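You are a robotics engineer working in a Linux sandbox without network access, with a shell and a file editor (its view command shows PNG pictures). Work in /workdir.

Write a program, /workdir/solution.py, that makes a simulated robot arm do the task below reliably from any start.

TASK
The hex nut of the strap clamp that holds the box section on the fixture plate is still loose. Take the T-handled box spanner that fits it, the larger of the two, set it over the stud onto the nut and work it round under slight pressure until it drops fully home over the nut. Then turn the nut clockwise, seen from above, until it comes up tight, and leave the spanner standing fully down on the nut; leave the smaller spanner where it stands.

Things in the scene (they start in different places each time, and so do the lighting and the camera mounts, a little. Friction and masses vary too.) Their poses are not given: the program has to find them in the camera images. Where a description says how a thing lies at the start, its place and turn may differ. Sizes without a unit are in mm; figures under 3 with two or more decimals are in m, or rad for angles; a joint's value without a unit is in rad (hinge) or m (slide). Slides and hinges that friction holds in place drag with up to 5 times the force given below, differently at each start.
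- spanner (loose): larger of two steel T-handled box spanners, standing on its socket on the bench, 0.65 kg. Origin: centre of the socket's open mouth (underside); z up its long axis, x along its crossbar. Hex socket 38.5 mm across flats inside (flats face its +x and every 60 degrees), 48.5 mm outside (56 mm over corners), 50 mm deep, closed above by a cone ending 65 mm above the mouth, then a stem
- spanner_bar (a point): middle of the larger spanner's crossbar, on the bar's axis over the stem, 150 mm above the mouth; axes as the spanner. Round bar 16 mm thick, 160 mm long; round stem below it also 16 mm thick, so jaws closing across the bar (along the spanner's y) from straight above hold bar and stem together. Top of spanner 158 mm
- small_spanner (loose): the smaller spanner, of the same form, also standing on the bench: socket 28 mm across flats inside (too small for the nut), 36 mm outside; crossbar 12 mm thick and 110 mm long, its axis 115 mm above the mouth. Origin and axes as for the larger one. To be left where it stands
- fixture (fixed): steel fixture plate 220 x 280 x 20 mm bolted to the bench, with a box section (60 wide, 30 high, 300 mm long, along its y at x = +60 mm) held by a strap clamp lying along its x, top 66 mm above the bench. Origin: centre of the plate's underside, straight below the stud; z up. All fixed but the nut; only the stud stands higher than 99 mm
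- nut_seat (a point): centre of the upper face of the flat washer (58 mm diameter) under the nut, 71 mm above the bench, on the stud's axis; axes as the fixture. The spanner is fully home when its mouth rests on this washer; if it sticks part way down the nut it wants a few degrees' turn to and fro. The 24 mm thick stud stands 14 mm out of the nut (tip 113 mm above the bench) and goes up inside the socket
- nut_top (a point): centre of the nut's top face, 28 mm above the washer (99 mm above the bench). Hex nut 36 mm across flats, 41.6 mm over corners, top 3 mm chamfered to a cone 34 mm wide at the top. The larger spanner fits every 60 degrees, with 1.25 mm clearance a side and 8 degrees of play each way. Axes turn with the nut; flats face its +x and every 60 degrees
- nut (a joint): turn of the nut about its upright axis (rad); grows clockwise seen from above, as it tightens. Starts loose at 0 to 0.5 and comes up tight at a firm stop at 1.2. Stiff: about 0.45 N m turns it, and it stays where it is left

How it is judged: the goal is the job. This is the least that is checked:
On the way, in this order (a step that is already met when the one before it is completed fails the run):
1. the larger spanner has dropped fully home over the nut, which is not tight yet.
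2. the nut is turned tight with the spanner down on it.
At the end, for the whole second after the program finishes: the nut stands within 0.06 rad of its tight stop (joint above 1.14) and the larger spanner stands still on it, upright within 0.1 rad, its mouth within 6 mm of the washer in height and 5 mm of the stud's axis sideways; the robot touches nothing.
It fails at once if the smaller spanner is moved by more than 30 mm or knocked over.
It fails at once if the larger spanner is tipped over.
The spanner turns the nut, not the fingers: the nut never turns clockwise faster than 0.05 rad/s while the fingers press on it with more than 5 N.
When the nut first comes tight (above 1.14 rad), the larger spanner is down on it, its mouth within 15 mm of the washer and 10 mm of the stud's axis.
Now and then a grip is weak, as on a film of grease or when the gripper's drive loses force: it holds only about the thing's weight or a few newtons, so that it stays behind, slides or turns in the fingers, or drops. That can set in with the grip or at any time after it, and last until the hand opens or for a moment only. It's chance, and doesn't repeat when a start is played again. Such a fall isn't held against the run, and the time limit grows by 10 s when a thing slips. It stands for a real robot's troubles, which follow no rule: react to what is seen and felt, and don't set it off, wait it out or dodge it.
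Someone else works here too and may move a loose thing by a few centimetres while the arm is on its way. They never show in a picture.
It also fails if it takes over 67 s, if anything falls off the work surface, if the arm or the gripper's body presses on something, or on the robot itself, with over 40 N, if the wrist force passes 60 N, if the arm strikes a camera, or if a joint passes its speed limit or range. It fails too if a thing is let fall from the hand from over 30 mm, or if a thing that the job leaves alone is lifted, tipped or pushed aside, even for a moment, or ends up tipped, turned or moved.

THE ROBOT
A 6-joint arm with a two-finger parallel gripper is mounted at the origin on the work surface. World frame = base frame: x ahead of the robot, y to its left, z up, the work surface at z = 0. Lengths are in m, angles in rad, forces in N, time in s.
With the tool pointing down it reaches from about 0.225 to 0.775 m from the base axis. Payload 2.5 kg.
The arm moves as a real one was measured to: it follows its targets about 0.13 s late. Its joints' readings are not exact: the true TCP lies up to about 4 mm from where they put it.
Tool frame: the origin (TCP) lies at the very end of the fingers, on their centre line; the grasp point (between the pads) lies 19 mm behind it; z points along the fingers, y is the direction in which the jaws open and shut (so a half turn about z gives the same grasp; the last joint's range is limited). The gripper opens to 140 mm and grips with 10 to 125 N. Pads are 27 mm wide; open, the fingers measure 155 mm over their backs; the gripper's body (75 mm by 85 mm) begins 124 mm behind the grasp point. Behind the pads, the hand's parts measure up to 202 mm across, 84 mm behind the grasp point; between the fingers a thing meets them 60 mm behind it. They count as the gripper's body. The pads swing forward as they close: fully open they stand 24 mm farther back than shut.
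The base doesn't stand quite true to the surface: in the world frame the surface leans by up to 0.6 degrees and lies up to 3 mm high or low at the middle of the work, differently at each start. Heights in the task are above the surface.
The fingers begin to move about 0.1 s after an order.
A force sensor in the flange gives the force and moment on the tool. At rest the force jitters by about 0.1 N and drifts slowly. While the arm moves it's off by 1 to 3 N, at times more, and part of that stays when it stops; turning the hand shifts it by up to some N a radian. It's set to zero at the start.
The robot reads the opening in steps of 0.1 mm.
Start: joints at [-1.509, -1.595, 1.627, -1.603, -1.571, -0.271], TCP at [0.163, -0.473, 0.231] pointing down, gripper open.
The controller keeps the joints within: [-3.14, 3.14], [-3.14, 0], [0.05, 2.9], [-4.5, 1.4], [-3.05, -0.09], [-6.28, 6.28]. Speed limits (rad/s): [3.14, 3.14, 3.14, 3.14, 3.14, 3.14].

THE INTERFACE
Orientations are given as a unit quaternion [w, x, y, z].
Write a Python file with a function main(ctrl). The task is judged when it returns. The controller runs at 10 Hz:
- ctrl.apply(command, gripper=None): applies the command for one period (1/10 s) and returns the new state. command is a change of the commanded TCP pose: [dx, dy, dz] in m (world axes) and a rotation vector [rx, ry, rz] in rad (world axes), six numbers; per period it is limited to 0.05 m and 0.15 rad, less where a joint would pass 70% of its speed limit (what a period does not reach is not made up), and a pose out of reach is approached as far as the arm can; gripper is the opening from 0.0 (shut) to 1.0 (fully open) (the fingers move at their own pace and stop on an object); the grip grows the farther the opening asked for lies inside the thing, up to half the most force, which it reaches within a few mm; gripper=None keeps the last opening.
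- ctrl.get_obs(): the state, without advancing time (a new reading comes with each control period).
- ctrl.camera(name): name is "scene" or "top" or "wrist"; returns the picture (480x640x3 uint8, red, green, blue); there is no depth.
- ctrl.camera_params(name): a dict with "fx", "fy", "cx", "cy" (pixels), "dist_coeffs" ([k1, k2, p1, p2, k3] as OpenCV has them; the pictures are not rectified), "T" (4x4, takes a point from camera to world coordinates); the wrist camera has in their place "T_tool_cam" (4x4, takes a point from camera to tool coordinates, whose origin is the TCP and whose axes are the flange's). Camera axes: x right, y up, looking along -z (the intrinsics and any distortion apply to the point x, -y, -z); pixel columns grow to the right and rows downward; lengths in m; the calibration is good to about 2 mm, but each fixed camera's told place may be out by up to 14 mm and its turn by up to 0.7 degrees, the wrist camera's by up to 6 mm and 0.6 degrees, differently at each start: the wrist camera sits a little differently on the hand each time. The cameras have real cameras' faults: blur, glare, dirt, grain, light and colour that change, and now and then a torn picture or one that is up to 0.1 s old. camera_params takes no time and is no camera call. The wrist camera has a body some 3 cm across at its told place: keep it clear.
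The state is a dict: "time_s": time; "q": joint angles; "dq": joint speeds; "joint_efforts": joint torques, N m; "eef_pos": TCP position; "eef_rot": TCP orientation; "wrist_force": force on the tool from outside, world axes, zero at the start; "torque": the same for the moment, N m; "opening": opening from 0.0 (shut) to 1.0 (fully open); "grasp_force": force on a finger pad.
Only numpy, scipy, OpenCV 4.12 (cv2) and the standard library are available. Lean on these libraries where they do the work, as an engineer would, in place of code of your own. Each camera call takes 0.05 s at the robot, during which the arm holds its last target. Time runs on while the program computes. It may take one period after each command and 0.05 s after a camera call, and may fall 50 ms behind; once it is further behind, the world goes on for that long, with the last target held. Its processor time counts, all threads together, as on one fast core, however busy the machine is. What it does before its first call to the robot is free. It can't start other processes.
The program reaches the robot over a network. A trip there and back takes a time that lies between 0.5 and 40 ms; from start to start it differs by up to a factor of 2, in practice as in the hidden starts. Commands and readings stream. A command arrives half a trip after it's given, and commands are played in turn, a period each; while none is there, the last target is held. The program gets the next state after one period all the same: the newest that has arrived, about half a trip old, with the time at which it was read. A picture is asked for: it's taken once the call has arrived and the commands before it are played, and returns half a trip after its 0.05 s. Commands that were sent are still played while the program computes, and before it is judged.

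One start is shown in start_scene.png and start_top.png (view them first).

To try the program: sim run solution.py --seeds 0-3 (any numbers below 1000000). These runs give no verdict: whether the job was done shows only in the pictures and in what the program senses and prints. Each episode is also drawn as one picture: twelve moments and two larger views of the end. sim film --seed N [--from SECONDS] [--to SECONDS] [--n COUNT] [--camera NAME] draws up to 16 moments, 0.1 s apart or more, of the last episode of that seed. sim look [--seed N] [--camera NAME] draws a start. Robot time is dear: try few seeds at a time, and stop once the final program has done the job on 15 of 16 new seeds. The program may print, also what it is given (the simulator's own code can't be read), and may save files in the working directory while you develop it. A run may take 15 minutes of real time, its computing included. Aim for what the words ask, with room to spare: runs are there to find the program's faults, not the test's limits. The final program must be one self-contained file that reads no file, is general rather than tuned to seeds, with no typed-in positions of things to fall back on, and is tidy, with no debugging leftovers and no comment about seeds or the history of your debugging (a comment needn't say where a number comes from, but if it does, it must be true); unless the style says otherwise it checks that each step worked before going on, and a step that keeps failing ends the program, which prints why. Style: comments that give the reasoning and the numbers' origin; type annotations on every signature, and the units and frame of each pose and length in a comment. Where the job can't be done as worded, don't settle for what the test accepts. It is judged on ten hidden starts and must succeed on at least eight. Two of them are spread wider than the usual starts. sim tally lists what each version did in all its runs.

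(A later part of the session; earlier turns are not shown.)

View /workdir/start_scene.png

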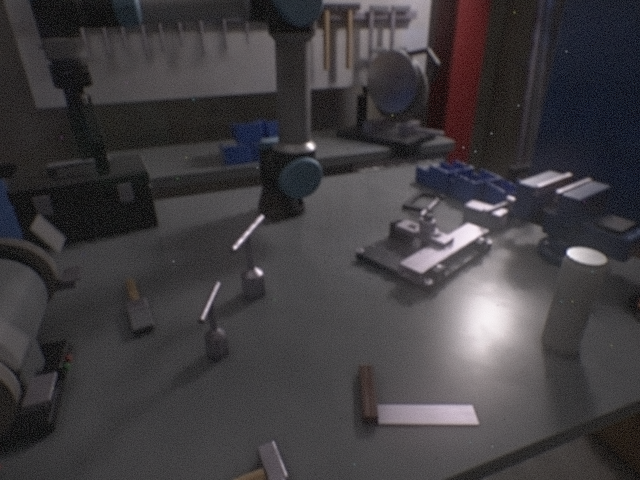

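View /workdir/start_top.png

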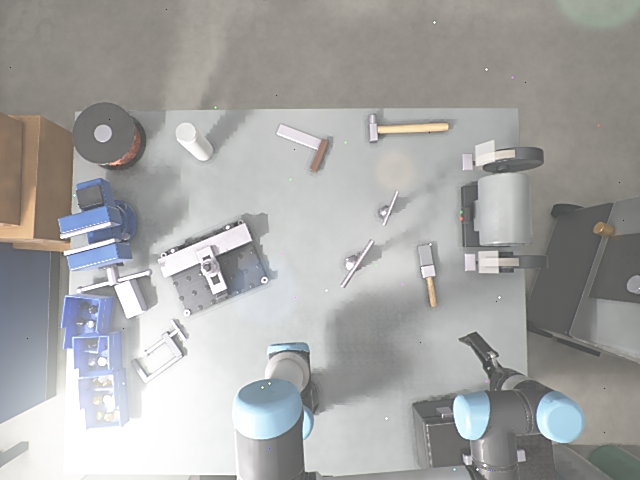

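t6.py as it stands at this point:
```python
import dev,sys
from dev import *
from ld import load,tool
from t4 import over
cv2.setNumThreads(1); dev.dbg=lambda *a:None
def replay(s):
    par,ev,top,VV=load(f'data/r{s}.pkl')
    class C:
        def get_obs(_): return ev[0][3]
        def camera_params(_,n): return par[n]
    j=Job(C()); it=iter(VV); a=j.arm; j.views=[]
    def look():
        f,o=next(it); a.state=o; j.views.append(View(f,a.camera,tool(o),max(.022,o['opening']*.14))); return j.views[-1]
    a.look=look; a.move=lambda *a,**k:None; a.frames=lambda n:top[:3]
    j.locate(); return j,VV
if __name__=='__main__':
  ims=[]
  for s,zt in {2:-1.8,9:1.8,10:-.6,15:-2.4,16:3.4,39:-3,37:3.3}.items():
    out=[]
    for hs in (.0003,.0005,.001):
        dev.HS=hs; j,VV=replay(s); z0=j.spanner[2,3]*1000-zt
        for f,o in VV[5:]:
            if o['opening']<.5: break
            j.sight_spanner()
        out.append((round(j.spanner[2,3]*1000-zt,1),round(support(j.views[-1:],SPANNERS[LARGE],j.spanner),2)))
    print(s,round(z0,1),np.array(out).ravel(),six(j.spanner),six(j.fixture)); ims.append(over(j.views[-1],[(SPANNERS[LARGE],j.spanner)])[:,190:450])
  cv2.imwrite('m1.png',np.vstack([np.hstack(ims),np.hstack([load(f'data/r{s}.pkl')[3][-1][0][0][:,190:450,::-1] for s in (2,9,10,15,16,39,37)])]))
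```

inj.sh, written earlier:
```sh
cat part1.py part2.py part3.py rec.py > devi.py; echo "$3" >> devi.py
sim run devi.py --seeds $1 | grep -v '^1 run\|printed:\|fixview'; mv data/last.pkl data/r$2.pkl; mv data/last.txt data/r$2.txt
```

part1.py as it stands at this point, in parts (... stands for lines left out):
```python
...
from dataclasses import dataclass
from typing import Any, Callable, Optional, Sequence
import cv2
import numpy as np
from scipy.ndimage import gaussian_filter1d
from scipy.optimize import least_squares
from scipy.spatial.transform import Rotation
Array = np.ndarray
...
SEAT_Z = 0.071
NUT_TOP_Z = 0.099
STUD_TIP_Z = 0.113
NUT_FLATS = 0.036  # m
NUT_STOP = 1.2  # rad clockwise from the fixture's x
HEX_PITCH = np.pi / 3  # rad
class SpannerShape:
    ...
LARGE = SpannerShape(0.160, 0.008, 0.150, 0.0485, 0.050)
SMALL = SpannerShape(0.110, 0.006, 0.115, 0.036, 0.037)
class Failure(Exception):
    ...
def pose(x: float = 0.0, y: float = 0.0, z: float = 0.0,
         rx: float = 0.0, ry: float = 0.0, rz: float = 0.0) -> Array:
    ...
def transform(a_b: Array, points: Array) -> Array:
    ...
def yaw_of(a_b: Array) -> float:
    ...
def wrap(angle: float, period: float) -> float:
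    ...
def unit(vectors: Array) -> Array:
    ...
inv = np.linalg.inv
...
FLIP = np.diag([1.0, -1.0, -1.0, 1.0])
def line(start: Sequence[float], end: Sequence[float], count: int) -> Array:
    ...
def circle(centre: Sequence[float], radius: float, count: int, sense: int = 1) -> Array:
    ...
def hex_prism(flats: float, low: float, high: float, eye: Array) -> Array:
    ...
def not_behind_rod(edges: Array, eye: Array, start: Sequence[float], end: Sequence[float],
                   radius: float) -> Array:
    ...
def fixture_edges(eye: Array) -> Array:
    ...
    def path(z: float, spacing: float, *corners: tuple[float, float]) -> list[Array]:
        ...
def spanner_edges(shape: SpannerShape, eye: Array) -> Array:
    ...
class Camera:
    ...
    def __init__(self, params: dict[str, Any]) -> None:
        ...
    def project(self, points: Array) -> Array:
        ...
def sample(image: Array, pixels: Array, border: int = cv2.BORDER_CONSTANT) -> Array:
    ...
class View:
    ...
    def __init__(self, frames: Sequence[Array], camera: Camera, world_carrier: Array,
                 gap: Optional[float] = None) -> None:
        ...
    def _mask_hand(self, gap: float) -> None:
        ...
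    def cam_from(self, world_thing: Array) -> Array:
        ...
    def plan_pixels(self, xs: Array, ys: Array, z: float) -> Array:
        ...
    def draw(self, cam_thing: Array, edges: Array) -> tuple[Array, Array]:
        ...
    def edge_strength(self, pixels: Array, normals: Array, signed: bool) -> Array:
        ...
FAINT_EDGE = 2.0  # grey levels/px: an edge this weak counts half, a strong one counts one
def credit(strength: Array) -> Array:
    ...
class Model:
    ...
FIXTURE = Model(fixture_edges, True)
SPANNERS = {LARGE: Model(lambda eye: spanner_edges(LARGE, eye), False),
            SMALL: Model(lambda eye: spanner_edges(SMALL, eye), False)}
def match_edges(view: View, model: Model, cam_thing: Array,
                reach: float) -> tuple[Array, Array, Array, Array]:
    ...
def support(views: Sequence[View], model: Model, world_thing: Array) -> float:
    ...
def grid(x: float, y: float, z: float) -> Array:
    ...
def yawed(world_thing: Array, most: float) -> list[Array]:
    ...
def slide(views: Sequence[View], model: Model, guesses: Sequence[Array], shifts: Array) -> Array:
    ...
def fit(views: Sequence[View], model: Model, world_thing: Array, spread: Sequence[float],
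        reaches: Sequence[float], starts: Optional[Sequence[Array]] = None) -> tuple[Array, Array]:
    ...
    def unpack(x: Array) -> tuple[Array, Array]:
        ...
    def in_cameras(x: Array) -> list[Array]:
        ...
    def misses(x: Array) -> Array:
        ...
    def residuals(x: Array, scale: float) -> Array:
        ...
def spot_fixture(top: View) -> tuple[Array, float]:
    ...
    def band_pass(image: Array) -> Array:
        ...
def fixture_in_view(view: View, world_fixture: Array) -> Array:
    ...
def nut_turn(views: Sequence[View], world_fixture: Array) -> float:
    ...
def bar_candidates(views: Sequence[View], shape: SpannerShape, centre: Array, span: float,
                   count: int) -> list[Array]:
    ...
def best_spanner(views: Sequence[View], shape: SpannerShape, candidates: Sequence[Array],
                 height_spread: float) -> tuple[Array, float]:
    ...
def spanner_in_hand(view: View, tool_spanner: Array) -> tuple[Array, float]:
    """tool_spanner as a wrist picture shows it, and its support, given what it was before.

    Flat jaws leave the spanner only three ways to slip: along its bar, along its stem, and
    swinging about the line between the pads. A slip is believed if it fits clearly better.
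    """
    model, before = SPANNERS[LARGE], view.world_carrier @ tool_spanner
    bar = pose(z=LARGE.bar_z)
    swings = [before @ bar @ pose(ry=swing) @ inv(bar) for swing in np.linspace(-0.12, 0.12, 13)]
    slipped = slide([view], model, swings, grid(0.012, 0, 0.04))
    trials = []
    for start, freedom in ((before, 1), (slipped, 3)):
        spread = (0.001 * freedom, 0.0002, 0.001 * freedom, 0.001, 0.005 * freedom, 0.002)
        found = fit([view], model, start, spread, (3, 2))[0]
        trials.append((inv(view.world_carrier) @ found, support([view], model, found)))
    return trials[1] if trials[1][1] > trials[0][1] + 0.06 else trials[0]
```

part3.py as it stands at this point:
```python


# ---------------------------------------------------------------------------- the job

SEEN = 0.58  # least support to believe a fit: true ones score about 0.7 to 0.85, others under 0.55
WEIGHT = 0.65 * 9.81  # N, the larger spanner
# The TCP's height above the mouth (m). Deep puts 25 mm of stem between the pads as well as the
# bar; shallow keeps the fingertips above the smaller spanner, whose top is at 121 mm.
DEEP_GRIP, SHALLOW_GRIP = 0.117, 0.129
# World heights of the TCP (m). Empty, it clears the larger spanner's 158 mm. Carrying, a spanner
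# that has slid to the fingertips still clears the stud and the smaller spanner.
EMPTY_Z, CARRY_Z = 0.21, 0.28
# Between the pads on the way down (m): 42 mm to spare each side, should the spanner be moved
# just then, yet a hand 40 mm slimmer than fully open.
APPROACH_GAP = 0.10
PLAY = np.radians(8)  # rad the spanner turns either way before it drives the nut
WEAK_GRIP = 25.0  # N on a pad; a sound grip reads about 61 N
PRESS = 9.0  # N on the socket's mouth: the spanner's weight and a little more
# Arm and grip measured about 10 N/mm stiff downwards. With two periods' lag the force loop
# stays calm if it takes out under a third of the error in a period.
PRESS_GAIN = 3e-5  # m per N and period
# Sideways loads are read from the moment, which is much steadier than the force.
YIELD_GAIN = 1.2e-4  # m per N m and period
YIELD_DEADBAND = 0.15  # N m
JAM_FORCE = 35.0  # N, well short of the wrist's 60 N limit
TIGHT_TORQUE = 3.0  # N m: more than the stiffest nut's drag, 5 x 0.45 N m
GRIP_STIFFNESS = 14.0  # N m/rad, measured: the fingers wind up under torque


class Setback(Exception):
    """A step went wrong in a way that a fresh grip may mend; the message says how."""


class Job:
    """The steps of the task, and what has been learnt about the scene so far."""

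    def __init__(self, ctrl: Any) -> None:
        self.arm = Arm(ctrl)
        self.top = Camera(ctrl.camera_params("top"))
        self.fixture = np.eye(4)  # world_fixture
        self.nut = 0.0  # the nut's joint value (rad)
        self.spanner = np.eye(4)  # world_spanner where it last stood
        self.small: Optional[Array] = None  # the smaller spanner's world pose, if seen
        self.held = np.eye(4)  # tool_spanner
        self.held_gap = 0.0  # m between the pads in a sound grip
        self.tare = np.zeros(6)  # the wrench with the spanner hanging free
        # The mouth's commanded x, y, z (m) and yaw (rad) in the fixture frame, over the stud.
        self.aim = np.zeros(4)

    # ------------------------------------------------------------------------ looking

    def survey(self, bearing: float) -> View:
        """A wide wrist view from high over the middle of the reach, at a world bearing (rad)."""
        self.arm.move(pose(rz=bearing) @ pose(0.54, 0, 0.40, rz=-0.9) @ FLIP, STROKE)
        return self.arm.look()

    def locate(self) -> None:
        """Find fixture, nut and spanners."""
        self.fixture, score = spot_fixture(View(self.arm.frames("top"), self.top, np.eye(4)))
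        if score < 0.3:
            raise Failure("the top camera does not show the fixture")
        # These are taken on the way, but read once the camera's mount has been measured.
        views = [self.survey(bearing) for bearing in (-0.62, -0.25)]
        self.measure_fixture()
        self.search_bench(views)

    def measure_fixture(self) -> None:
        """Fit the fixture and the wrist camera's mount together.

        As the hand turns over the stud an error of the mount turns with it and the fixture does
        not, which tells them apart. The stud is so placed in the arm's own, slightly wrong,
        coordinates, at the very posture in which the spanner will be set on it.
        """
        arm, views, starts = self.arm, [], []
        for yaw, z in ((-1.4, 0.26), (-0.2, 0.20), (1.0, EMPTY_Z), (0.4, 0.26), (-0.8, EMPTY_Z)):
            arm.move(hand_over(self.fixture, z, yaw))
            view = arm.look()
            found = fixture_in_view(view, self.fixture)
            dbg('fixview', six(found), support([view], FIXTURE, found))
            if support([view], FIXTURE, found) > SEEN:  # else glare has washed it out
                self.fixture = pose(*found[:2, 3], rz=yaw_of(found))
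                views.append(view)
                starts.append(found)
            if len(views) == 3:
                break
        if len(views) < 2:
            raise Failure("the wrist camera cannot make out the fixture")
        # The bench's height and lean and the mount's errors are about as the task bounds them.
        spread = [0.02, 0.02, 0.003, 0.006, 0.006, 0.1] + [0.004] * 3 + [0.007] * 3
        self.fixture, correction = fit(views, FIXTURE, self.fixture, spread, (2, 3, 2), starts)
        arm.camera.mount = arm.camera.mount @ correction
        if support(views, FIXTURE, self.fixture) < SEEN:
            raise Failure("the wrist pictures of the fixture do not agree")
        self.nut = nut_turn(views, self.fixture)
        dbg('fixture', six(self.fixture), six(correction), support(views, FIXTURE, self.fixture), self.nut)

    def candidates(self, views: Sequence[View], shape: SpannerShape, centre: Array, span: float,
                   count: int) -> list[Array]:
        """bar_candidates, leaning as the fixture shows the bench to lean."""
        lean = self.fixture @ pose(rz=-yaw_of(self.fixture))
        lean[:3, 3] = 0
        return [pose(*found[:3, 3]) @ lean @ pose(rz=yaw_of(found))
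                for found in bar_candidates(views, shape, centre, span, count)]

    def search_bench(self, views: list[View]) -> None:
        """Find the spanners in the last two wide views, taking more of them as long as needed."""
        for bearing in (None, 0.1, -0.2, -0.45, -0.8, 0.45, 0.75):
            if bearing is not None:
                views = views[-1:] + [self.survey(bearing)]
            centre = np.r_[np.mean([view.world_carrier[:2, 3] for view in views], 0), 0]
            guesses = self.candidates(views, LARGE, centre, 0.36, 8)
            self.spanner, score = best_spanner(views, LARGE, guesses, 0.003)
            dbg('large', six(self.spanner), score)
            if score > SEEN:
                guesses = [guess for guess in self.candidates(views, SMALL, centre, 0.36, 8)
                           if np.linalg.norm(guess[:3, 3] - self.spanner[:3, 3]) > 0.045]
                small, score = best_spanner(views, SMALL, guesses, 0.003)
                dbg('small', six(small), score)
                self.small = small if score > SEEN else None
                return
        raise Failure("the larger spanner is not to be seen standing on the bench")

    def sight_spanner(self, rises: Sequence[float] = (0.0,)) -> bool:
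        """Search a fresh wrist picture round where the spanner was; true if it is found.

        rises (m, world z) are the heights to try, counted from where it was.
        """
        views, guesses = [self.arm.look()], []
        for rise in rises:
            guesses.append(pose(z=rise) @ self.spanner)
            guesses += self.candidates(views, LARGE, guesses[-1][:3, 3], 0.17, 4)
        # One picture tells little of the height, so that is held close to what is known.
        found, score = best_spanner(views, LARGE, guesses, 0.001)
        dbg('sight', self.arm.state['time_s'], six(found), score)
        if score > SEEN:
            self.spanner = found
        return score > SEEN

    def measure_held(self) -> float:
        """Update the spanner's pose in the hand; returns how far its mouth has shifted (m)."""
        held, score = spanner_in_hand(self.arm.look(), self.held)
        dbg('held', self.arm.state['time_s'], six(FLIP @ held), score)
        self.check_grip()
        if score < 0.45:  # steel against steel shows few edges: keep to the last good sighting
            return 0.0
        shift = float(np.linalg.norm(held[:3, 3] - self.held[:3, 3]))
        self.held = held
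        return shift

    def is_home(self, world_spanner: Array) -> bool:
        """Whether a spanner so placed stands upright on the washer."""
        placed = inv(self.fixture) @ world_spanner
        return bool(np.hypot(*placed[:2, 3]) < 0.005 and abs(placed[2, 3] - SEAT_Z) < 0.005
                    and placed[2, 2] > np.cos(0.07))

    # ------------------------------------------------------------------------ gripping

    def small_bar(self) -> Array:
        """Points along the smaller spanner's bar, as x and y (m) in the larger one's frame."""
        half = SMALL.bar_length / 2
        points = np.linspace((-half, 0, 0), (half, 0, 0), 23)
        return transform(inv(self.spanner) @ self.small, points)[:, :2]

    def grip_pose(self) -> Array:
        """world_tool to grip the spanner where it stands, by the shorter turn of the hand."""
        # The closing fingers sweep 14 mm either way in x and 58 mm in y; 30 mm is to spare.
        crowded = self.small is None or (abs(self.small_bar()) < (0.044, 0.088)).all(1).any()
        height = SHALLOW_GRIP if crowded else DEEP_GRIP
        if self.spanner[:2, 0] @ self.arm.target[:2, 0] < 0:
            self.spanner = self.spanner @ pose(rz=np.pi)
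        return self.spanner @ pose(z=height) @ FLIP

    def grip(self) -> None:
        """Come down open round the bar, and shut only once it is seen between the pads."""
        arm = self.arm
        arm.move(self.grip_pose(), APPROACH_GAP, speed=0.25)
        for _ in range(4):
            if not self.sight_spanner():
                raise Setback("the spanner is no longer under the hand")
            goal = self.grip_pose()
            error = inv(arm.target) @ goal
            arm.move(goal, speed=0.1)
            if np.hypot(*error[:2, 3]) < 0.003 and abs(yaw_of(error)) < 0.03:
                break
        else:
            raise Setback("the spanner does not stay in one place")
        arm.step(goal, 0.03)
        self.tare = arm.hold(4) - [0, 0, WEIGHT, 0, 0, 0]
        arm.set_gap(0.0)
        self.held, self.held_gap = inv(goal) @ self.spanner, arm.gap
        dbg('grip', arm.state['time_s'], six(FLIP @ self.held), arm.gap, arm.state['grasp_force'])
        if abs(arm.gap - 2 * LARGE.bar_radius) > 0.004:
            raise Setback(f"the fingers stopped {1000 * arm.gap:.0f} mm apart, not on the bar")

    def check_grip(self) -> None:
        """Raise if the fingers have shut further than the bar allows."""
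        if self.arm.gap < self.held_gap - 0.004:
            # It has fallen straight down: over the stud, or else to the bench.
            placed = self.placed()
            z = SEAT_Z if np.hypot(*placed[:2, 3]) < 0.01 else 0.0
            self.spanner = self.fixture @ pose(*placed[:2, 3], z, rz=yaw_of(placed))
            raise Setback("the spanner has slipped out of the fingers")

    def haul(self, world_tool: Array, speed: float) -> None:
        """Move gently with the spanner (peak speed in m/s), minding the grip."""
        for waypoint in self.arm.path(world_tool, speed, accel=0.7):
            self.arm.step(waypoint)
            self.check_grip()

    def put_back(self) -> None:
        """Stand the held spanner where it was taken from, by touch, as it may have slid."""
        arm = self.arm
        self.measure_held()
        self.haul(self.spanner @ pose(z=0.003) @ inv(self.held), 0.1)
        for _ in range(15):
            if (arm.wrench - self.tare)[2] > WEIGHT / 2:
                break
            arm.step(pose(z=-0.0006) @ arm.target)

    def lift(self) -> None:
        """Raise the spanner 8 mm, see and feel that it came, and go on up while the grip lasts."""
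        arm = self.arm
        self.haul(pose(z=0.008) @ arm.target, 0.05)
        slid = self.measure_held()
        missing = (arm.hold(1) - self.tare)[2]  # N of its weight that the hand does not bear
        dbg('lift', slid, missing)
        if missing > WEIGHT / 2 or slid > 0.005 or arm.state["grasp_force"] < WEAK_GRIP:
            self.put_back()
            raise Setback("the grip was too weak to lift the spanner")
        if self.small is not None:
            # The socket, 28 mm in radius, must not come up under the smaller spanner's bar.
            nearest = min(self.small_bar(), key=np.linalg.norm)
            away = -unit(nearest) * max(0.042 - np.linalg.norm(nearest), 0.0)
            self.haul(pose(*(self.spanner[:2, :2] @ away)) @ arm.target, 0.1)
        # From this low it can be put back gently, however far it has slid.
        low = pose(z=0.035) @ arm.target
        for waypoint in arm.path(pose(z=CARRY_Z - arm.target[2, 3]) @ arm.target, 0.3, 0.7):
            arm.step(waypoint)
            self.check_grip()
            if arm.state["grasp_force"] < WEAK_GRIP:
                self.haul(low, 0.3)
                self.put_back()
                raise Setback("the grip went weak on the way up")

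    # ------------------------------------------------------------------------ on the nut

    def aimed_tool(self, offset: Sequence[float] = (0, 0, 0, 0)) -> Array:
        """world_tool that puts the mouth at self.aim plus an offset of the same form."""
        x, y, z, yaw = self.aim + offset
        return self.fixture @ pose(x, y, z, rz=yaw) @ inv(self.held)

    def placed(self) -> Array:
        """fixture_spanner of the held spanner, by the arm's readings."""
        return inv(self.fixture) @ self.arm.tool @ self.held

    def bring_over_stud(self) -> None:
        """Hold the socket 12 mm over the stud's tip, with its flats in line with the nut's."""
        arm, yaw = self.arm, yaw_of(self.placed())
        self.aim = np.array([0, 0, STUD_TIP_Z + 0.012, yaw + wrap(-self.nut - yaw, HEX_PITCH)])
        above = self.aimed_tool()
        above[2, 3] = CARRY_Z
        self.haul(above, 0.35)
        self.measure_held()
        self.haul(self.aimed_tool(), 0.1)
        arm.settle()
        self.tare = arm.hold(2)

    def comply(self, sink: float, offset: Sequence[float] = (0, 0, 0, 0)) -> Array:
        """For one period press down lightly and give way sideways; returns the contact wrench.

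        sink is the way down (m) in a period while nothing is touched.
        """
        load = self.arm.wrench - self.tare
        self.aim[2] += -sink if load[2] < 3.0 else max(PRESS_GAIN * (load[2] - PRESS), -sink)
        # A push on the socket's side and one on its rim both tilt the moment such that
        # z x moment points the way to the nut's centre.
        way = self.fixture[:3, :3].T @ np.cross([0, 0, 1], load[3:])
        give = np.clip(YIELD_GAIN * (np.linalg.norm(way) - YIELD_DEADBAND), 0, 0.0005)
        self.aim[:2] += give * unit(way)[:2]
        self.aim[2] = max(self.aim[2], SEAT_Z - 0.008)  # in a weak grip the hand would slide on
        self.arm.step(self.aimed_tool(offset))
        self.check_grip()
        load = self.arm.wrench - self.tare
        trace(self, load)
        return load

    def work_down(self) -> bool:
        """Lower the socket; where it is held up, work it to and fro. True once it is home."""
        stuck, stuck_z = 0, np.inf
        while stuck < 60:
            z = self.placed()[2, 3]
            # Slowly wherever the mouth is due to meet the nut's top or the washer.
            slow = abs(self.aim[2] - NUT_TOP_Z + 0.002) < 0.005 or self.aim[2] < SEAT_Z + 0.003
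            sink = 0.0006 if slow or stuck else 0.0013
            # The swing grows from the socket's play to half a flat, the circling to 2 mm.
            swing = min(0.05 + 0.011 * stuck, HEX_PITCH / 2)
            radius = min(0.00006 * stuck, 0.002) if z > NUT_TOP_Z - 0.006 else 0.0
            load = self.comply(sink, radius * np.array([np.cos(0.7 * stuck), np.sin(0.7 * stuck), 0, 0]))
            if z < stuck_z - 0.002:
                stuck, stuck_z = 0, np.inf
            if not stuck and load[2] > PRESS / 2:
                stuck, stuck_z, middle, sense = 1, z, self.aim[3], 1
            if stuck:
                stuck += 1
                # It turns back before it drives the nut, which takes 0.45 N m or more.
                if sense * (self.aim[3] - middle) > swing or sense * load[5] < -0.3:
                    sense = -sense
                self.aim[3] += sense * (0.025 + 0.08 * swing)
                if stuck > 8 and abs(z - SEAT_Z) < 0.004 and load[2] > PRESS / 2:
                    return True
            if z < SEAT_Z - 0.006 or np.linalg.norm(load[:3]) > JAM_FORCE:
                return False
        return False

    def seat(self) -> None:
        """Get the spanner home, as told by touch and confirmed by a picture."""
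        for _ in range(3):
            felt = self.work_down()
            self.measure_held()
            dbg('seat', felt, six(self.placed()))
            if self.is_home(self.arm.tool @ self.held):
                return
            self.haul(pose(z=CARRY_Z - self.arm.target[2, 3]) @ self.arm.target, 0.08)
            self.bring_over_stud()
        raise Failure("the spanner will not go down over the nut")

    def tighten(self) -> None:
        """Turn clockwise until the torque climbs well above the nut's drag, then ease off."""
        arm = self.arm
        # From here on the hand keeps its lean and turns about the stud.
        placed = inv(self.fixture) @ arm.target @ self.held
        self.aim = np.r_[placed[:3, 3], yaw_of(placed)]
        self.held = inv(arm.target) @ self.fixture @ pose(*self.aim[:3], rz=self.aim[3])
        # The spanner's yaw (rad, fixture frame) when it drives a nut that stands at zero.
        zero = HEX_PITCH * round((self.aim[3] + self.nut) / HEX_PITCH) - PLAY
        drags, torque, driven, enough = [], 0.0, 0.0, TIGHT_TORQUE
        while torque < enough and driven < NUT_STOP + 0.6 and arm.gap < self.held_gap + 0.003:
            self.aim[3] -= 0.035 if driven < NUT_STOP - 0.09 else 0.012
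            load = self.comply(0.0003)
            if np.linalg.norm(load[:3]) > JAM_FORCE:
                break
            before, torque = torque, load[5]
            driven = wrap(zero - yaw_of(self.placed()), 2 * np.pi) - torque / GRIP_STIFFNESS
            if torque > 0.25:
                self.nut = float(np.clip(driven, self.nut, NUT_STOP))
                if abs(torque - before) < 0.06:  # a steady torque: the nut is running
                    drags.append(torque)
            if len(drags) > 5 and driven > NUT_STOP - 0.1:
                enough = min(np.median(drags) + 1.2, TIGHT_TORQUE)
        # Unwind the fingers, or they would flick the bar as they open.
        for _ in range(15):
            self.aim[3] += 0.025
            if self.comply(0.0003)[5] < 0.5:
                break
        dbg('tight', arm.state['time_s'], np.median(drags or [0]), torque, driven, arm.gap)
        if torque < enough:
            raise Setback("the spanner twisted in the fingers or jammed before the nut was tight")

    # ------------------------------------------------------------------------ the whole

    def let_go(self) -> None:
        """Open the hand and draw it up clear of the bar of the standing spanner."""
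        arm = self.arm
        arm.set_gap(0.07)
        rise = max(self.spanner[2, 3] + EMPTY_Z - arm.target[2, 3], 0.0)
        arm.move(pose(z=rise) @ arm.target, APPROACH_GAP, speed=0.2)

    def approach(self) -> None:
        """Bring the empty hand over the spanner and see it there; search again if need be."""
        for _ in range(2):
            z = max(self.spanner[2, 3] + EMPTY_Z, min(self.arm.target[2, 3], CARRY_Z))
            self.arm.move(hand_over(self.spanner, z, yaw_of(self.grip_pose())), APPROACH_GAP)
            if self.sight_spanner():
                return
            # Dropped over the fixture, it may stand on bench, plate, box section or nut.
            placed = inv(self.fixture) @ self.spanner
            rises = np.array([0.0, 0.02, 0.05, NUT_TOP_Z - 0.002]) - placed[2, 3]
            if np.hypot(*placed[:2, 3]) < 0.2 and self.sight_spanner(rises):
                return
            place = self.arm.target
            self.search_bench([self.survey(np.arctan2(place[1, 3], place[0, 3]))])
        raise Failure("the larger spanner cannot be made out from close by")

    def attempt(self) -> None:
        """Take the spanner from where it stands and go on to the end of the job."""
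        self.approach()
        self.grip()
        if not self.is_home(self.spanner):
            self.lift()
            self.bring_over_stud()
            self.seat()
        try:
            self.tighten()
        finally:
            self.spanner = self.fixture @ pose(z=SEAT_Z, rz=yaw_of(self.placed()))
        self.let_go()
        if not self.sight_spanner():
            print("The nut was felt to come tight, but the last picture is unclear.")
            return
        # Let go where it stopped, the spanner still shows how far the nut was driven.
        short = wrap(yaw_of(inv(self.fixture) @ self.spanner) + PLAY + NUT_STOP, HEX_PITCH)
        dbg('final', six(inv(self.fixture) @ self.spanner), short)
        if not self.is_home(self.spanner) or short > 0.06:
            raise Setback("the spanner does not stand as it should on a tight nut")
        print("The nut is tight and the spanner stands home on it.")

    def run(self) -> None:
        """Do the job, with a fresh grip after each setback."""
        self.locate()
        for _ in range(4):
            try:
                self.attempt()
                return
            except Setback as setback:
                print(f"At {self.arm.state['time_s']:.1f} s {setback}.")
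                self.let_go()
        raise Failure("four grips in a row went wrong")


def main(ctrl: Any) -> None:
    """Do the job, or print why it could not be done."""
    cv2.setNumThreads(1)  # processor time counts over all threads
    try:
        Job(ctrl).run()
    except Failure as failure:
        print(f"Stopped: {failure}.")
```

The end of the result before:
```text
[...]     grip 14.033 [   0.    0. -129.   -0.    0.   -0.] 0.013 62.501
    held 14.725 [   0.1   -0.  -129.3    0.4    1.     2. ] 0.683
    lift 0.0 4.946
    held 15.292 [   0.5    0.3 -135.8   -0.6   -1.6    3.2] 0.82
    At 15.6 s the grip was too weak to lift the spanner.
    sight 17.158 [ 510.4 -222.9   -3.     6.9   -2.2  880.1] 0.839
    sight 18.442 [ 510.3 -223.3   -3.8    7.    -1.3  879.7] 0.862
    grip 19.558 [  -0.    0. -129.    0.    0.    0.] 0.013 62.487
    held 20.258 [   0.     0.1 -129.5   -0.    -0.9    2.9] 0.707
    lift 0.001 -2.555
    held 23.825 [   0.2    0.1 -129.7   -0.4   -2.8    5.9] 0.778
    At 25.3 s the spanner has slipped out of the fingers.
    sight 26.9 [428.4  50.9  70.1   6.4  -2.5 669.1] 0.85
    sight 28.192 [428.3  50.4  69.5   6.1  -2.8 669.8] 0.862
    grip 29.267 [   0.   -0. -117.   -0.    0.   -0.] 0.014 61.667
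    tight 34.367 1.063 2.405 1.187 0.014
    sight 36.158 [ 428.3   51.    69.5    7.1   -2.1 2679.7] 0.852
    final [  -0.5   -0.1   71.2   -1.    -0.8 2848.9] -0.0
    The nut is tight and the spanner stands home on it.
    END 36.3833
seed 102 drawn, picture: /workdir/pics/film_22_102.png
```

```bash
cd /workdir; sed -n '/^held 20/,/^seat/p' data/rA.txt | sed -n '24,115p' | awk 'NR%2'; cat part1.py part2.py part3.py rec.py > dev.py
cat > t8.py <<'E'
from t6 import *
import re,time
bad=0;n=0
for s in (2,9,10,15,16,39,37,100,101,102,103,104,105):
    j,VV=replay(s); H=[np.array(re.search(r'\[(.*)\]',l).group(1).split(),float)/1000 for l in open(f'data/r{s}.txt') if l.startswith('held')]
    out=[]
    for (f,o),h in zip([v for v in VV if v[1]['opening']<.2],H):
        v=View(f,j.arm.camera,tool(o),.022); T=FLIP@pose(*h); bar=pose(z=.15)
        for dz,dp in((0,0),(.004,0),(.008,0),(.015,.02),(.027,0),(.002,-.04)):
            t=time.time(); G,sc=spanner_in_hand(v,T@pose(z=dz)@bar@pose(ry=dp)@inv(bar)); e=(G-T)[:3,3]*1000; n+=1; t=time.time()-t
            b=abs(e[0])>1.5 or abs(e[2])>3; bad+=b; out.append(f'({dz*1000:.0f}:{e[0]:.0f},{e[2]:.0f} {sc:.2f})' if b else '.')
        out.append('|')
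    print(s,' '.join(out))
print(bad,n,t)
E
OMP_NUM_THREADS=1 python3 t8.py
```

```text
24.4 [   0.     0.    98.6 -577.8] [  -0.5   -0.1   98.8 -577.9] [-0.06 -0.64 -0.44  0.02  0.01 -0.  ] 13.9 61
24.6 [  -0.    -0.    97.9 -577.8] [  -0.1   -0.1   98.3 -577.9] [-0.07 -1.42  8.05 -0.24  0.3  -0.  ] 13.9 62
24.8 [  -0.1   -0.    97.8 -518.1] [   0.1    0.1   98.1 -557.5] [-0.3  -0.78  8.62  0.06  0.13 -0.  ] 13.9 62
25.0 [  -0.    -0.    97.8 -453.9] [   0.1    0.3   98.2 -499.9] [-0.    0.86  8.18  0.63 -0.27 -0.07] 13.9 62
25.2 [   0.     0.1   97.8 -521.6] [   0.1    0.1   98.1 -481.6] [-0.86  0.57  8.9   0.54 -0.17 -0.06] 13.9 62
25.4 [   0.     0.2   97.7 -592.8] [   0.3   -0.1   98.  -542. ] [-2.19 -0.5   8.7  -0.09  0.53 -0.02] 13.9 62
25.6 [  -0.1    0.1   97.7 -667.5] [   0.4    0.3   97.9 -613.8] [-1.57 -1.17  9.24 -0.32  0.72  0.  ] 13.9 62
25.8 [  -0.2    0.1   97.8 -745.7] [  -0.3    0.5   97.9 -689.5] [-0.33 -2.12  8.68 -0.43  0.39  0.01] 13.9 62
26.0 [  -0.3    0.    97.7 -744.9] [  -1.5    0.2   97.3 -761.9] [-0.04  1.1   1.16  0.62  0.32 -0.02] 13.9 61
26.2 [  -0.3    0.2   96.5 -659.6] [  -0.8   -0.3   97.  -718.3] [-1.51  2.22  3.17  1.07  0.56 -0.01] 13.9 61
26.4 [  -0.5    0.4   96.2 -570.8] [  -0.1    0.6   96.  -634.4] [-2.24  1.79  2.28  1.04  0.95 -0.05] 13.9 61
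26.6 [  -0.7    0.6   95.4 -570.8] [  -0.7    1.1   95.5 -576.8] [-1.68  1.91  5.96  0.89  0.92 -0.02] 13.9 62
26.8 [  -0.9    0.8   95.2 -511. ] [  -1.     1.2   95.4 -550.7] [-1.35  1.51  7.71  0.86  0.92 -0.04] 13.9 62
27.0 [  -1.1    1.    95.2 -446.9] [  -1.3    1.4   95.4 -492.7] [-1.89  1.85  8.56  0.77  0.78 -0.04] 13.9 62
27.2 [  -1.2    1.2   95.1 -514.5] [  -1.4    1.2   95.3 -474.5] [-1.69  1.48  7.94  0.73  0.76  0.01] 13.9 62
27.4 [  -1.4    1.3   95.1 -585.7] [  -1.2    1.3   95.4 -534.7] [-3.08  0.49  9.03  0.68  0.98 -0.  ] 13.9 62
27.6 [  -1.6    1.4   95.1 -660.5] [  -1.1    1.8   95.3 -606.5] [-2.43  0.07 10.26  0.33  1.05  0.02] 13.9 62
27.8 [  -1.8    1.5   95.2 -738.7] [  -1.8    2.2   95.4 -682.2] [-0.63  0.08  9.2   0.27  0.5   0.04] 13.9 62
28.0 [  -1.8    1.6   95.2 -737.8] [  -2.3    1.7   95.4 -754.8] [-0.19  1.24  7.63  0.67  0.04 -0.  ] 13.9 62
28.2 [  -1.9    1.7   95.1 -652.5] [  -1.8    1.3   95.4 -711.1] [-1.13  0.73  8.48  0.89  0.39 -0.07] 13.9 62
28.4 [  -2.     1.9   95.1 -563.7] [  -1.1    1.9   95.3 -627.4] [-1.44  0.86  9.87  0.42  1.06 -0.05] 13.9 62
28.6 [  -2.2    1.9   95.1 -471.4] [  -1.7    2.8   95.3 -537.9] [-1.68 -0.41  9.32 -0.21  0.74 -0.05] 13.9 62
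28.8 [  -2.3    1.9   95.1 -375.6] [  -2.9    2.4   95.4 -444.7] [-0.13 -0.84  6.28  0.07 -0.16 -0.07] 13.9 62
29.0 [  -2.2    1.9   95.  -276.2] [  -2.9    1.3   95.2 -347.8] [-0.03  1.32  4.43  0.85 -0.26 -0.06] 13.9 62
29.2 [  -2.2    2.1   94.2 -277.1] [  -2.1    1.3   94.2 -255.7] [-1.81  0.29  0.38  0.73  0.32 -0.06] 13.9 61
29.4 [  -2.3    2.2   93.  -383.5] [  -1.8    2.7   93.1 -310.2] [-2.59 -1.36  0.94 -0.37  0.67  0.07] 13.9 61
29.6 [  -2.4    2.1   92.3 -383.5] [  -2.3    2.6   92.5 -375.8] [-0.87 -0.57  5.79 -0.18  0.18  0.56] 13.9 63
29.8 [  -2.4    2.1   92.1 -323.7] [  -2.3    2.3   92.4 -362.5] [ 0.1  -0.2   7.    0.1   0.23  0.16] 13.9 62
30.0 [  -2.4    2.1   91.4 -259.6] [  -2.7    2.1   91.7 -305.5] [-1.15  0.21  0.64  0.19 -0.09  0.  ] 13.9 61
30.2 [  -2.4    2.1   90.2 -327.3] [  -2.8    2.1   90.6 -287.3] [-0.87 -1.06  0.31  0.21 -0.15 -0.02] 13.9 61
30.4 [  -2.4    2.2   88.3 -362.4] [  -2.5    2.2   89.7 -344.3] [-0.41 -0.49  7.14  0.06  0.18  0.56] 13.9 63
30.6 [  -2.4    2.2   88.4 -302.7] [  -2.1    2.3   89.1 -340.5] [-1.13 -1.46 11.23  0.    0.5   0.26] 13.9 63
30.8 [  -2.5    2.2   88.4 -238.5] [  -2.8    2.1   88.1 -284.4] [-0.88 -1.02  0.06  0.21 -0.15 -0.05] 13.9 61
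31.0 [  -2.5    2.2   86.5 -271.9] [  -2.9    2.2   87.3 -263.5] [-0.42 -0.62  0.03  0.14 -0.15 -0.03] 13.9 61
31.2 [  -2.5    2.2   83.9 -271.9] [  -2.9    2.1   85.1 -271.4] [-0.7  -0.56  0.17  0.13 -0.19 -0.02] 13.9 61
31.4 [  -2.4    2.2   81.3 -271.9] [  -2.8    2.2   82.6 -271.8] [-0.85 -1.05  0.24  0.12 -0.19 -0.05] 13.9 61
31.6 [  -2.4    2.2   78.7 -271.9] [  -2.8    2.2   80.  -271.9] [ 0.   -0.15  0.74  0.06 -0.21 -0.02] 13.9 61
31.8 [  -2.4    2.2   76.1 -271.9] [  -2.8    2.2   77.3 -272. ] [-0.78 -1.06 -0.29  0.09 -0.18 -0.05] 13.9 61
32.0 [  -2.4    2.2   73.5 -271.9] [  -2.8    2.1   74.8 -271.9] [-0.87 -0.48  0.5   0.04 -0.2  -0.04] 13.9 61
32.2 [  -2.4    2.2   72.3 -271.9] [  -2.8    2.1   72.6 -272. ] [-0.59  0.48 -0.05  0.05 -0.17 -0.03] 13.9 61
32.4 [  -2.4    2.2   71.1 -271.9] [  -2.8    2.1   71.4 -271.9] [-0.97 -0.2   0.07  0.03 -0.2  -0.05] 13.9 61
32.6 [  -2.4    2.2   69.9 -271.9] [  -2.5    2.1   70.5 -272. ] [-2.1  -1.26  7.97 -0.2   0.24 -0.07] 13.9 62
32.8 [  -2.4    2.2   69.9 -212.1] [  -2.1    2.2   70.4 -251.7] [-1.83 -0.71 12.47 -0.16  0.58 -0.1 ] 13.9 62
33.0 [  -2.5    2.2   70.1 -148. ] [  -2.2    2.2   70.5 -194. ] [-2.16 -1.23 11.48 -0.11  0.32 -0.11] 13.9 62
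33.2 [  -2.6    2.2   70.2 -215.7] [  -2.3    2.1   70.5 -175.7] [-1.33 -0.83  9.19 -0.12  0.1   0.01] 13.9 62
held 33.925 [   0.2   -0.3 -117.3    1.1   -2.1    3.7] 0.884
2 . . . . . . | . . . . . . | . . . . . . |
9 . (4:0,-3 0.87) . . . . | . (4:0,-3 0.84) . . . . | . (4:0,-3 0.76) (8:1,-7 0.80) . (27:6,-4 0.76) . |
10 . . (8:1,-7 0.63) (15:-4,16 0.67) . (2:-4,16 0.67) | . . . . . . | . . . . . . |
15 . . . . . . | . (4:0,-4 0.69) . . . (2:-2,7 0.71) | . . . . . . |
16 . . . . . . | . . . (15:2,-1 0.75) . . | . (4:3,-2 0.80) (8:3,-2 0.80) (15:3,-2 0.80) (27:3,-2 0.80) (2:5,-3 0.69) |
39 . (4:0,-4 0.71) (8:1,-7 0.72) . . . | . (4:0,-3 0.83) (8:0,-7 0.82) . . . | . (4:-0,-3 0.85) (8:-0,-7 0.83) . . . |
37 . (4:0,-3 0.78) (8:-1,3 0.84) (15:-1,4 0.83) (27:-1,4 0.83) (2:-1,3 0.84) | . . . . . . | . (4:-0,4 0.87) (8:-0,4 0.87) (15:-0,4 0.84) (27:-0,4 0.84) (2:-0,4 0.87) |
100 . (4:-2,1 0.76) (8:-2,1 0.76) (15:-9,22 0.61) (27:-9,4 0.70) (2:-10,4 0.70) | . . . (15:-4,19 0.68) . . | . . . . . . |
101 . . . . (27:-9,4 0.74) . | . . . . . . | . . . . . . |
102 . . (8:-0,4 0.71) (15:-0,3 0.70) (27:-0,3 0.70) (2:-0,4 0.71) | . (4:0,-3 0.75) (8:1,-7 0.71) . . . | . (4:0,-3 0.78) (8:1,-7 0.69) . . . |
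103 . . . . . . | . . (8:1,-7 0.84) . . . | . . (8:0,-7 0.78) (15:9,-5 0.74) . (2:6,-3 0.78) |
104 . . . . . . | . . . . . . | . . . . . . |
105 . . . . . . | . . . . . . | . . . . . . |
51 234 0.06830596923828125
```

```bash
cd /workdir; python3 - <<'E'
s=open('part1.py').read()
i=s.index("    bar = pose(z=LARGE.bar_z)\n    swings")
s=s[:i]+'''    bar = pose(z=LARGE.bar_z)
    swings = [bar @ pose(ry=swing) @ inv(bar) for swing in np.linspace(-0.06, 0.06, 7)]
    starts = [before] + [
        slide([view], model, [before @ pose(z=z) @ swing for swing in swings], grid(0.002, 0, 0.002))
        for z in np.arange(-0.036, 0.007, 0.006)]
    trials = []
    for start in starts:
        found = fit([view], model, start, (0.001, 0.0002, 0.001, 0.001, 0.005, 0.002), (3, 2))[0]
        trials.append((inv(view.world_carrier) @ found, support([view], model, found)))
    slipped = max(trials, key=lambda trial: trial[1])
    return slipped if slipped[1] > trials[0][1] + 0.06 else trials[0]
'''
open('part1.py','w').write(s)
s=open('part3.py').read()
def cut(a,b,new):
    global s
    i=s.index(a); j=s.index(b,i); s=s[:i]+new+s[j:]
cut("    def work_down(","    def tighten(",'''    def work_loose(self) -> str:
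        """Work a held-up socket to and fro under pressure: it "sinks", is "home" or is "stuck"."""
        start_z, middle = self.placed()[2, 3], self.aim[3]
        sense, bites = 1, 0
        for period in range(60):
            # The swing grows to half a flat either way, which is sure to pass a fitting turn.
            # On top of the nut the mouth also circles, ever wider, to find the chamfer.
            swing = min(0.05 + 0.011 * period, HEX_PITCH / 2)
            radius = min(6e-5 * period, 0.002) if start_z > NUT_TOP_Z - 0.006 else 0.0
            self.aim[3] += sense * (0.025 + 0.08 * swing)
            load = self.comply(SLOW_SINK, radius * np.cos(0.7 * period), radius * np.sin(0.7 * period))
            z = self.placed()[2, 3]
            if z < start_z - 0.002:
                return "sinks"
            if np.linalg.norm(load[:3]) > JAM_FORCE:
                break
            # It turns back as the flats bite, before the 0.45 N m or more that drive the nut.
            bitten = sense * load[5] < -0.3
            bites += bitten
            if bitten or sense * (self.aim[3] - middle) > swing:
                sense = -sense
            # A spanner that has slid in the fingers meets the washer sooner than reckoned. It is
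            # known by going through all its play, from bite to bite and back, without sinking.
            if load[2] > PRESS / 2 and (bites >= 3 or (period >= 7 and z < SEAT_Z + 0.004)):
                return "home"
        return "stuck"

    def work_down(self) -> bool:
        """Lower the socket, working it loose wherever it is held up. True once it is home."""
        while self.aim[2] > LOWEST_AIM:
            # Slowly wherever the mouth is due to meet the nut's chamfer or the washer.
            slow = abs(self.aim[2] - (NUT_TOP_Z - 0.002)) < 0.005 or self.aim[2] < SEAT_Z + 0.003
            if self.comply(SLOW_SINK if slow else FAST_SINK)[2] > PRESS / 2:
                outcome = self.work_loose()
                if outcome != "sinks":
                    return outcome == "home"
        self.spanner = self.home_pose()
        raise Setback("the fingers slid down the spanner instead of pressing it home")

    def home_pose(self) -> Array:
        """world_spanner on the washer, turned as the hand is."""
        return self.fixture @ pose(z=SEAT_Z, rz=yaw_of(self.placed()))

    def seat(self) -> None:
        """Get the spanner home; if it will not go, draw it off, measure it and try again."""
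        for _ in range(3):
            self.bring_over_stud()
            if self.work_down():
                dbg('seat', self.arm.state['time_s'], six(self.placed()))
                return
            self.haul(pose(z=CARRY_Z - self.arm.target[2, 3]) @ self.arm.target, 0.08)
        raise Failure("the spanner will not go down over the nut")

''')
cut("    def aimed_tool(","    def placed(",'''    def aimed_tool(self, dx: float = 0.0, dy: float = 0.0) -> Array:
        """world_tool that puts the mouth at self.aim, shifted by dx, dy (m, fixture frame)."""
        x, y, z, yaw = self.aim
        return self.fixture @ pose(x + dx, y + dy, z, rz=yaw) @ inv(self.held)

''')
s=s.replace("sink: float, offset: Sequence[float] = (0, 0, 0, 0))","sink: float, dx: float = 0.0, dy: float = 0.0)").replace("self.aimed_tool(offset)","self.aimed_tool(dx, dy)")
s=s.replace("in a period while nothing is touched.","in a period while nothing is touched; dx, dy as in aimed_tool.")
s=s.replace("max(self.aim[2], SEAT_Z - 0.008)  # in a weak grip the hand would slide on","max(self.aim[2], LOWEST_AIM)")
s=s.replace("# Sideways loads are","""# Contact is felt two periods late, so these steps down (m) land with about 12 and 30 N.
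SLOW_SINK, FAST_SINK = 0.0006, 0.0013
LOWEST_AIM = SEAT_Z - 0.008  # m, fixture frame: a weak grip would slide on down without end
# Sideways loads are""").replace("JAM_FORCE = 35.0","JAM_FORCE = 40.0")
s=s.replace("            self.bring_over_stud()\n            self.seat()","            self.seat()")
cut("        # From here on the hand keeps its lean","        # The spanner's yaw (rad, fixture","")
s=s.replace('''        if not self.is_home(self.spanner):
            self.lift()''','''        if self.is_home(self.spanner):
            placed = inv(self.fixture) @ self.spanner
            self.aim = np.r_[placed[:3, 3], yaw_of(placed)]
        else:
            self.lift()''')
s=s.replace("            self.spanner = self.fixture @ pose(z=SEAT_Z, rz=yaw_of(self.placed()))\n        self.let_go","            self.spanner = self.home_pose()\n        self.let_go")
s=s.replace('''            self.aim = np.r_[placed[:3, 3], yaw_of(placed)]
''','''            self.aim = np.r_[placed[:3, 3], yaw_of(placed)]
            # The hand keeps the lean it gripped with, and turns about the stud.
            self.held = inv(self.arm.target) @ self.fixture @ pose(*self.aim[:3], rz=self.aim[3])
''')
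open('part3.py','w').write(s)
E
cat part1.py part2.py part3.py rec.py > dev.py; OMP_NUM_THREADS=1 python3 t8.py
bash inj.sh 103 C "
def _a(j):
    j.held=j.held@pose(z=.012); j.measure_held=lambda:0.
_hook('seat',_a)"
bash inj.sh 104 D "
_n=[0]; _old=Job.check_grip
def _c(j):
    if j.arm.target[2,3]>.27:
        _n[0]+=1
        if _n[0]==8: _S.update(weak=.0175,n=2)
    _old(j)
Job.check_grip=_c"
```

```text
2 . . . . . . | . . . . . . | . (4:3,-1 0.78) (8:3,-1 0.79) (15:2,-1 0.79) (27:2,-1 0.79) (2:3,-1 0.79) |
9 . (4:0,-3 0.87) . . . . | . (4:0,-3 0.84) (8:-2,1 0.88) . . (2:-2,1 0.86) | . (4:-3,2 0.82) (8:1,-7 0.80) . . (2:-3,2 0.83) |
10 . . . . . . | . . . . . . | . . . . . . |
15 . (4:-0,5 0.76) (8:-0,7 0.76) (15:-0,6 0.77) (27:-0,6 0.76) (2:-0,4 0.75) | . (4:0,-4 0.69) (8:-2,5 0.72) (15:-2,7 0.73) (27:-2,7 0.73) (2:-2,5 0.71) | . . . (15:-0,12 0.73) (27:-2,6 0.72) . |
16 . . . . . . | . . . . . (2:5,-2 0.66) | . (4:3,-2 0.81) . (15:3,-1 0.75) (27:3,-2 0.80) (2:5,-3 0.69) |
39 . (4:2,-8 0.81) (8:1,-7 0.72) (15:2,-7 0.82) (27:2,-7 0.82) (2:2,-6 0.79) | . (4:0,-3 0.83) (8:0,-7 0.82) (15:2,-1 0.89) (27:0,-6 0.86) (2:0,-5 0.87) | . (4:-0,-3 0.85) (8:-0,-7 0.83) (15:0,-6 0.84) (27:0,-6 0.84) (2:-2,4 0.85) |
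37 . (4:0,-3 0.78) . . . . | . . (8:1,-7 0.79) . . . | . (4:-0,4 0.86) (8:-0,4 0.86) (15:-0,5 0.82) (27:-0,5 0.82) (2:-0,4 0.86) |
100 . (4:-9,4 0.70) . (15:-9,4 0.70) . . | . . . (15:2,-1 0.78) . . | . . . . . . |
101 . . . . (27:2,-1 0.74) . | . . . (15:2,-1 0.81) . . | . . . . . . |
102 . . . . . . | . (4:0,-3 0.75) (8:1,-7 0.71) . . . | . (4:0,-3 0.78) . . . . |
103 . . . . . . | . . (8:1,-7 0.84) . . . | . (4:3,-1 0.81) (8:-3,1 0.88) (15:2,-1 0.80) (27:-3,1 0.87) (2:-3,1 0.87) |
104 . . . . . . | . . (8:-2,1 0.68) . . (2:-2,1 0.68) | . . . . . (2:-1,8 0.67) |
105 . . . . . . | . (4:-8,5 0.85) . . . . | . . . . . . |
69 234 0.1184074878692627
seed 103: ran (35.83 s, 2.24 s of it while the program computed)
  peaks (forces smoothed over 0.04 s; joint_speed as a share of its limit): {'wrist_N': 26.55, 'joint_speed': 0.49}; upsets: ['spanner was moved 18 mm at 10.8 s']
    fixture [431.4 -21.5  -0.4   5.2  -8.7 326.7] [-2.5 -3.7 -1.8  6.4 -2.8  0.6] 0.968 0.477
    large [ 397.2 -252.2   -1.3    3.   -10.7 1440.9] 0.802
    small [ 667.5 -258.     0.7    7.9   -9.1  135. ] 0.763
    sight 11.808 [ 396.4 -272.4   -3.2    7.3  -10.1 1439.7] 0.881
    sight 13.208 [ 396.6 -272.8   -1.     4.1  -11.3 1443.1] 0.916
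    grip 14.283 [   0.    0. -117.   -0.    0.   -0.] 0.014 61.681
    held 14.992 [   0.4   -0.1 -117.     0.6   -0.8    1.1] 0.901
    lift 0.0 -0.214
    seat 27.317 [   0.3   -0.2   83.1   -0.5   -0.8 1819.4]
    tight 32.517 1.014 2.221 1.189 0.014
    sight 34.325 [ 430.7  -21.4   71.1    6.1   -8.9 1086.5] 0.859
    final [  0.    0.5  71.5   0.8  -0.5 759.9] 0.005
    The nut is tight and the spanner stands home on it.
    END 34.5167
seed 103 drawn, picture: /workdir/pics/film_23_103.png
seed 104: ran (49.71 s, 8.33 s of it while the program computed)
  peaks (forces smoothed over 0.04 s; joint_speed as a share of its limit): {'wrist_N': 6.74, 'joint_speed': 0.43}
    fixture [ 479.8  273.5    1.5    9.6    3.1 -332.7] [ 1.5 -4.9  1.4  2.6 -4.5  2. ] 0.966 0.407
    large [ 457.2 -234.    -1.     8.7    1.5 1334.5] 0.754
    small [ 606.5 -251.4    0.2   10.2    1.4 3047.9] 0.771
    sight 13.217 [ 456.8 -235.2   -0.3   10.     0.3 1334.6] 0.902
    sight 14.517 [ 456.7 -235.8   -0.6   10.1   -1.3 1333.6] 0.891
    grip 15.608 [   0.    0. -117.    0.    0.    0.] 0.014 61.83
    held 16.317 [  -0.     0.1 -117.3   -0.1    0.6    0.8] 0.762
    lift 0.0 -0.015
    At 18.7 s the spanner has slipped out of the fingers.
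    sight 20.333 [ 417.3  -23.2   -2.1    8.6    4.7 1828.7] 0.424
    large [ 577.9  182.4    3.8   10.9    2.3 1236.3] 0.478
    large [ 567.1  157.7   -0.7    7.7    3.8 1244.3] 0.467
    large [ 575.5  186.1   -6.7   10.     3.9 1231.1] 0.464
    large [ 562.8  134.5    8.4   11.9    1.7 1231.5] 0.418
    large [ 426.7 -385.7   -5.3    9.4    3.   405.5] 0.4
    large [ 564.4  214.8    6.     9.9    4.1 1238.3] 0.793
    small [395.5  91.7  -1.6  10.6   4.  348.9] 0.488
    sight 37.85 [  563.1   218.3     4.3     9.6     4.8 -1901.4] 0.571
    sight 38.45 [  561.4   211.4    18.8     8.6     3.8 -1896.1] 0.695
    sight 40.708 [ 554.   192.2   20.    10.4    0.8 1220.2] 0.489
    At 40.7 s the spanner is no longer under the hand.
    sight 42.608 [  557.6   201.9    19.2     8.7     2.7 -1901.4] 0.675
    sight 43.908 [ 553.3  189.4   18.1    8.1    4.  1238.6] 0.523
    At 43.9 s the spanner is no longer under the hand.
    sight 45.725 [  555.9   198.7    20.      9.4     3.5 -1901.7] 0.674
    sight 47.017 [  552.7   187.8    18.6     7.8     4.2 -1903.8] 0.53
    At 47.0 s the spanner is no longer under the hand.
    Stopped: four grips in a row went wrong.
    END 48.325
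seed 104 drawn, picture: /workdir/pics/film_24_104.png
```

View /workdir/pics/film_24_104.png

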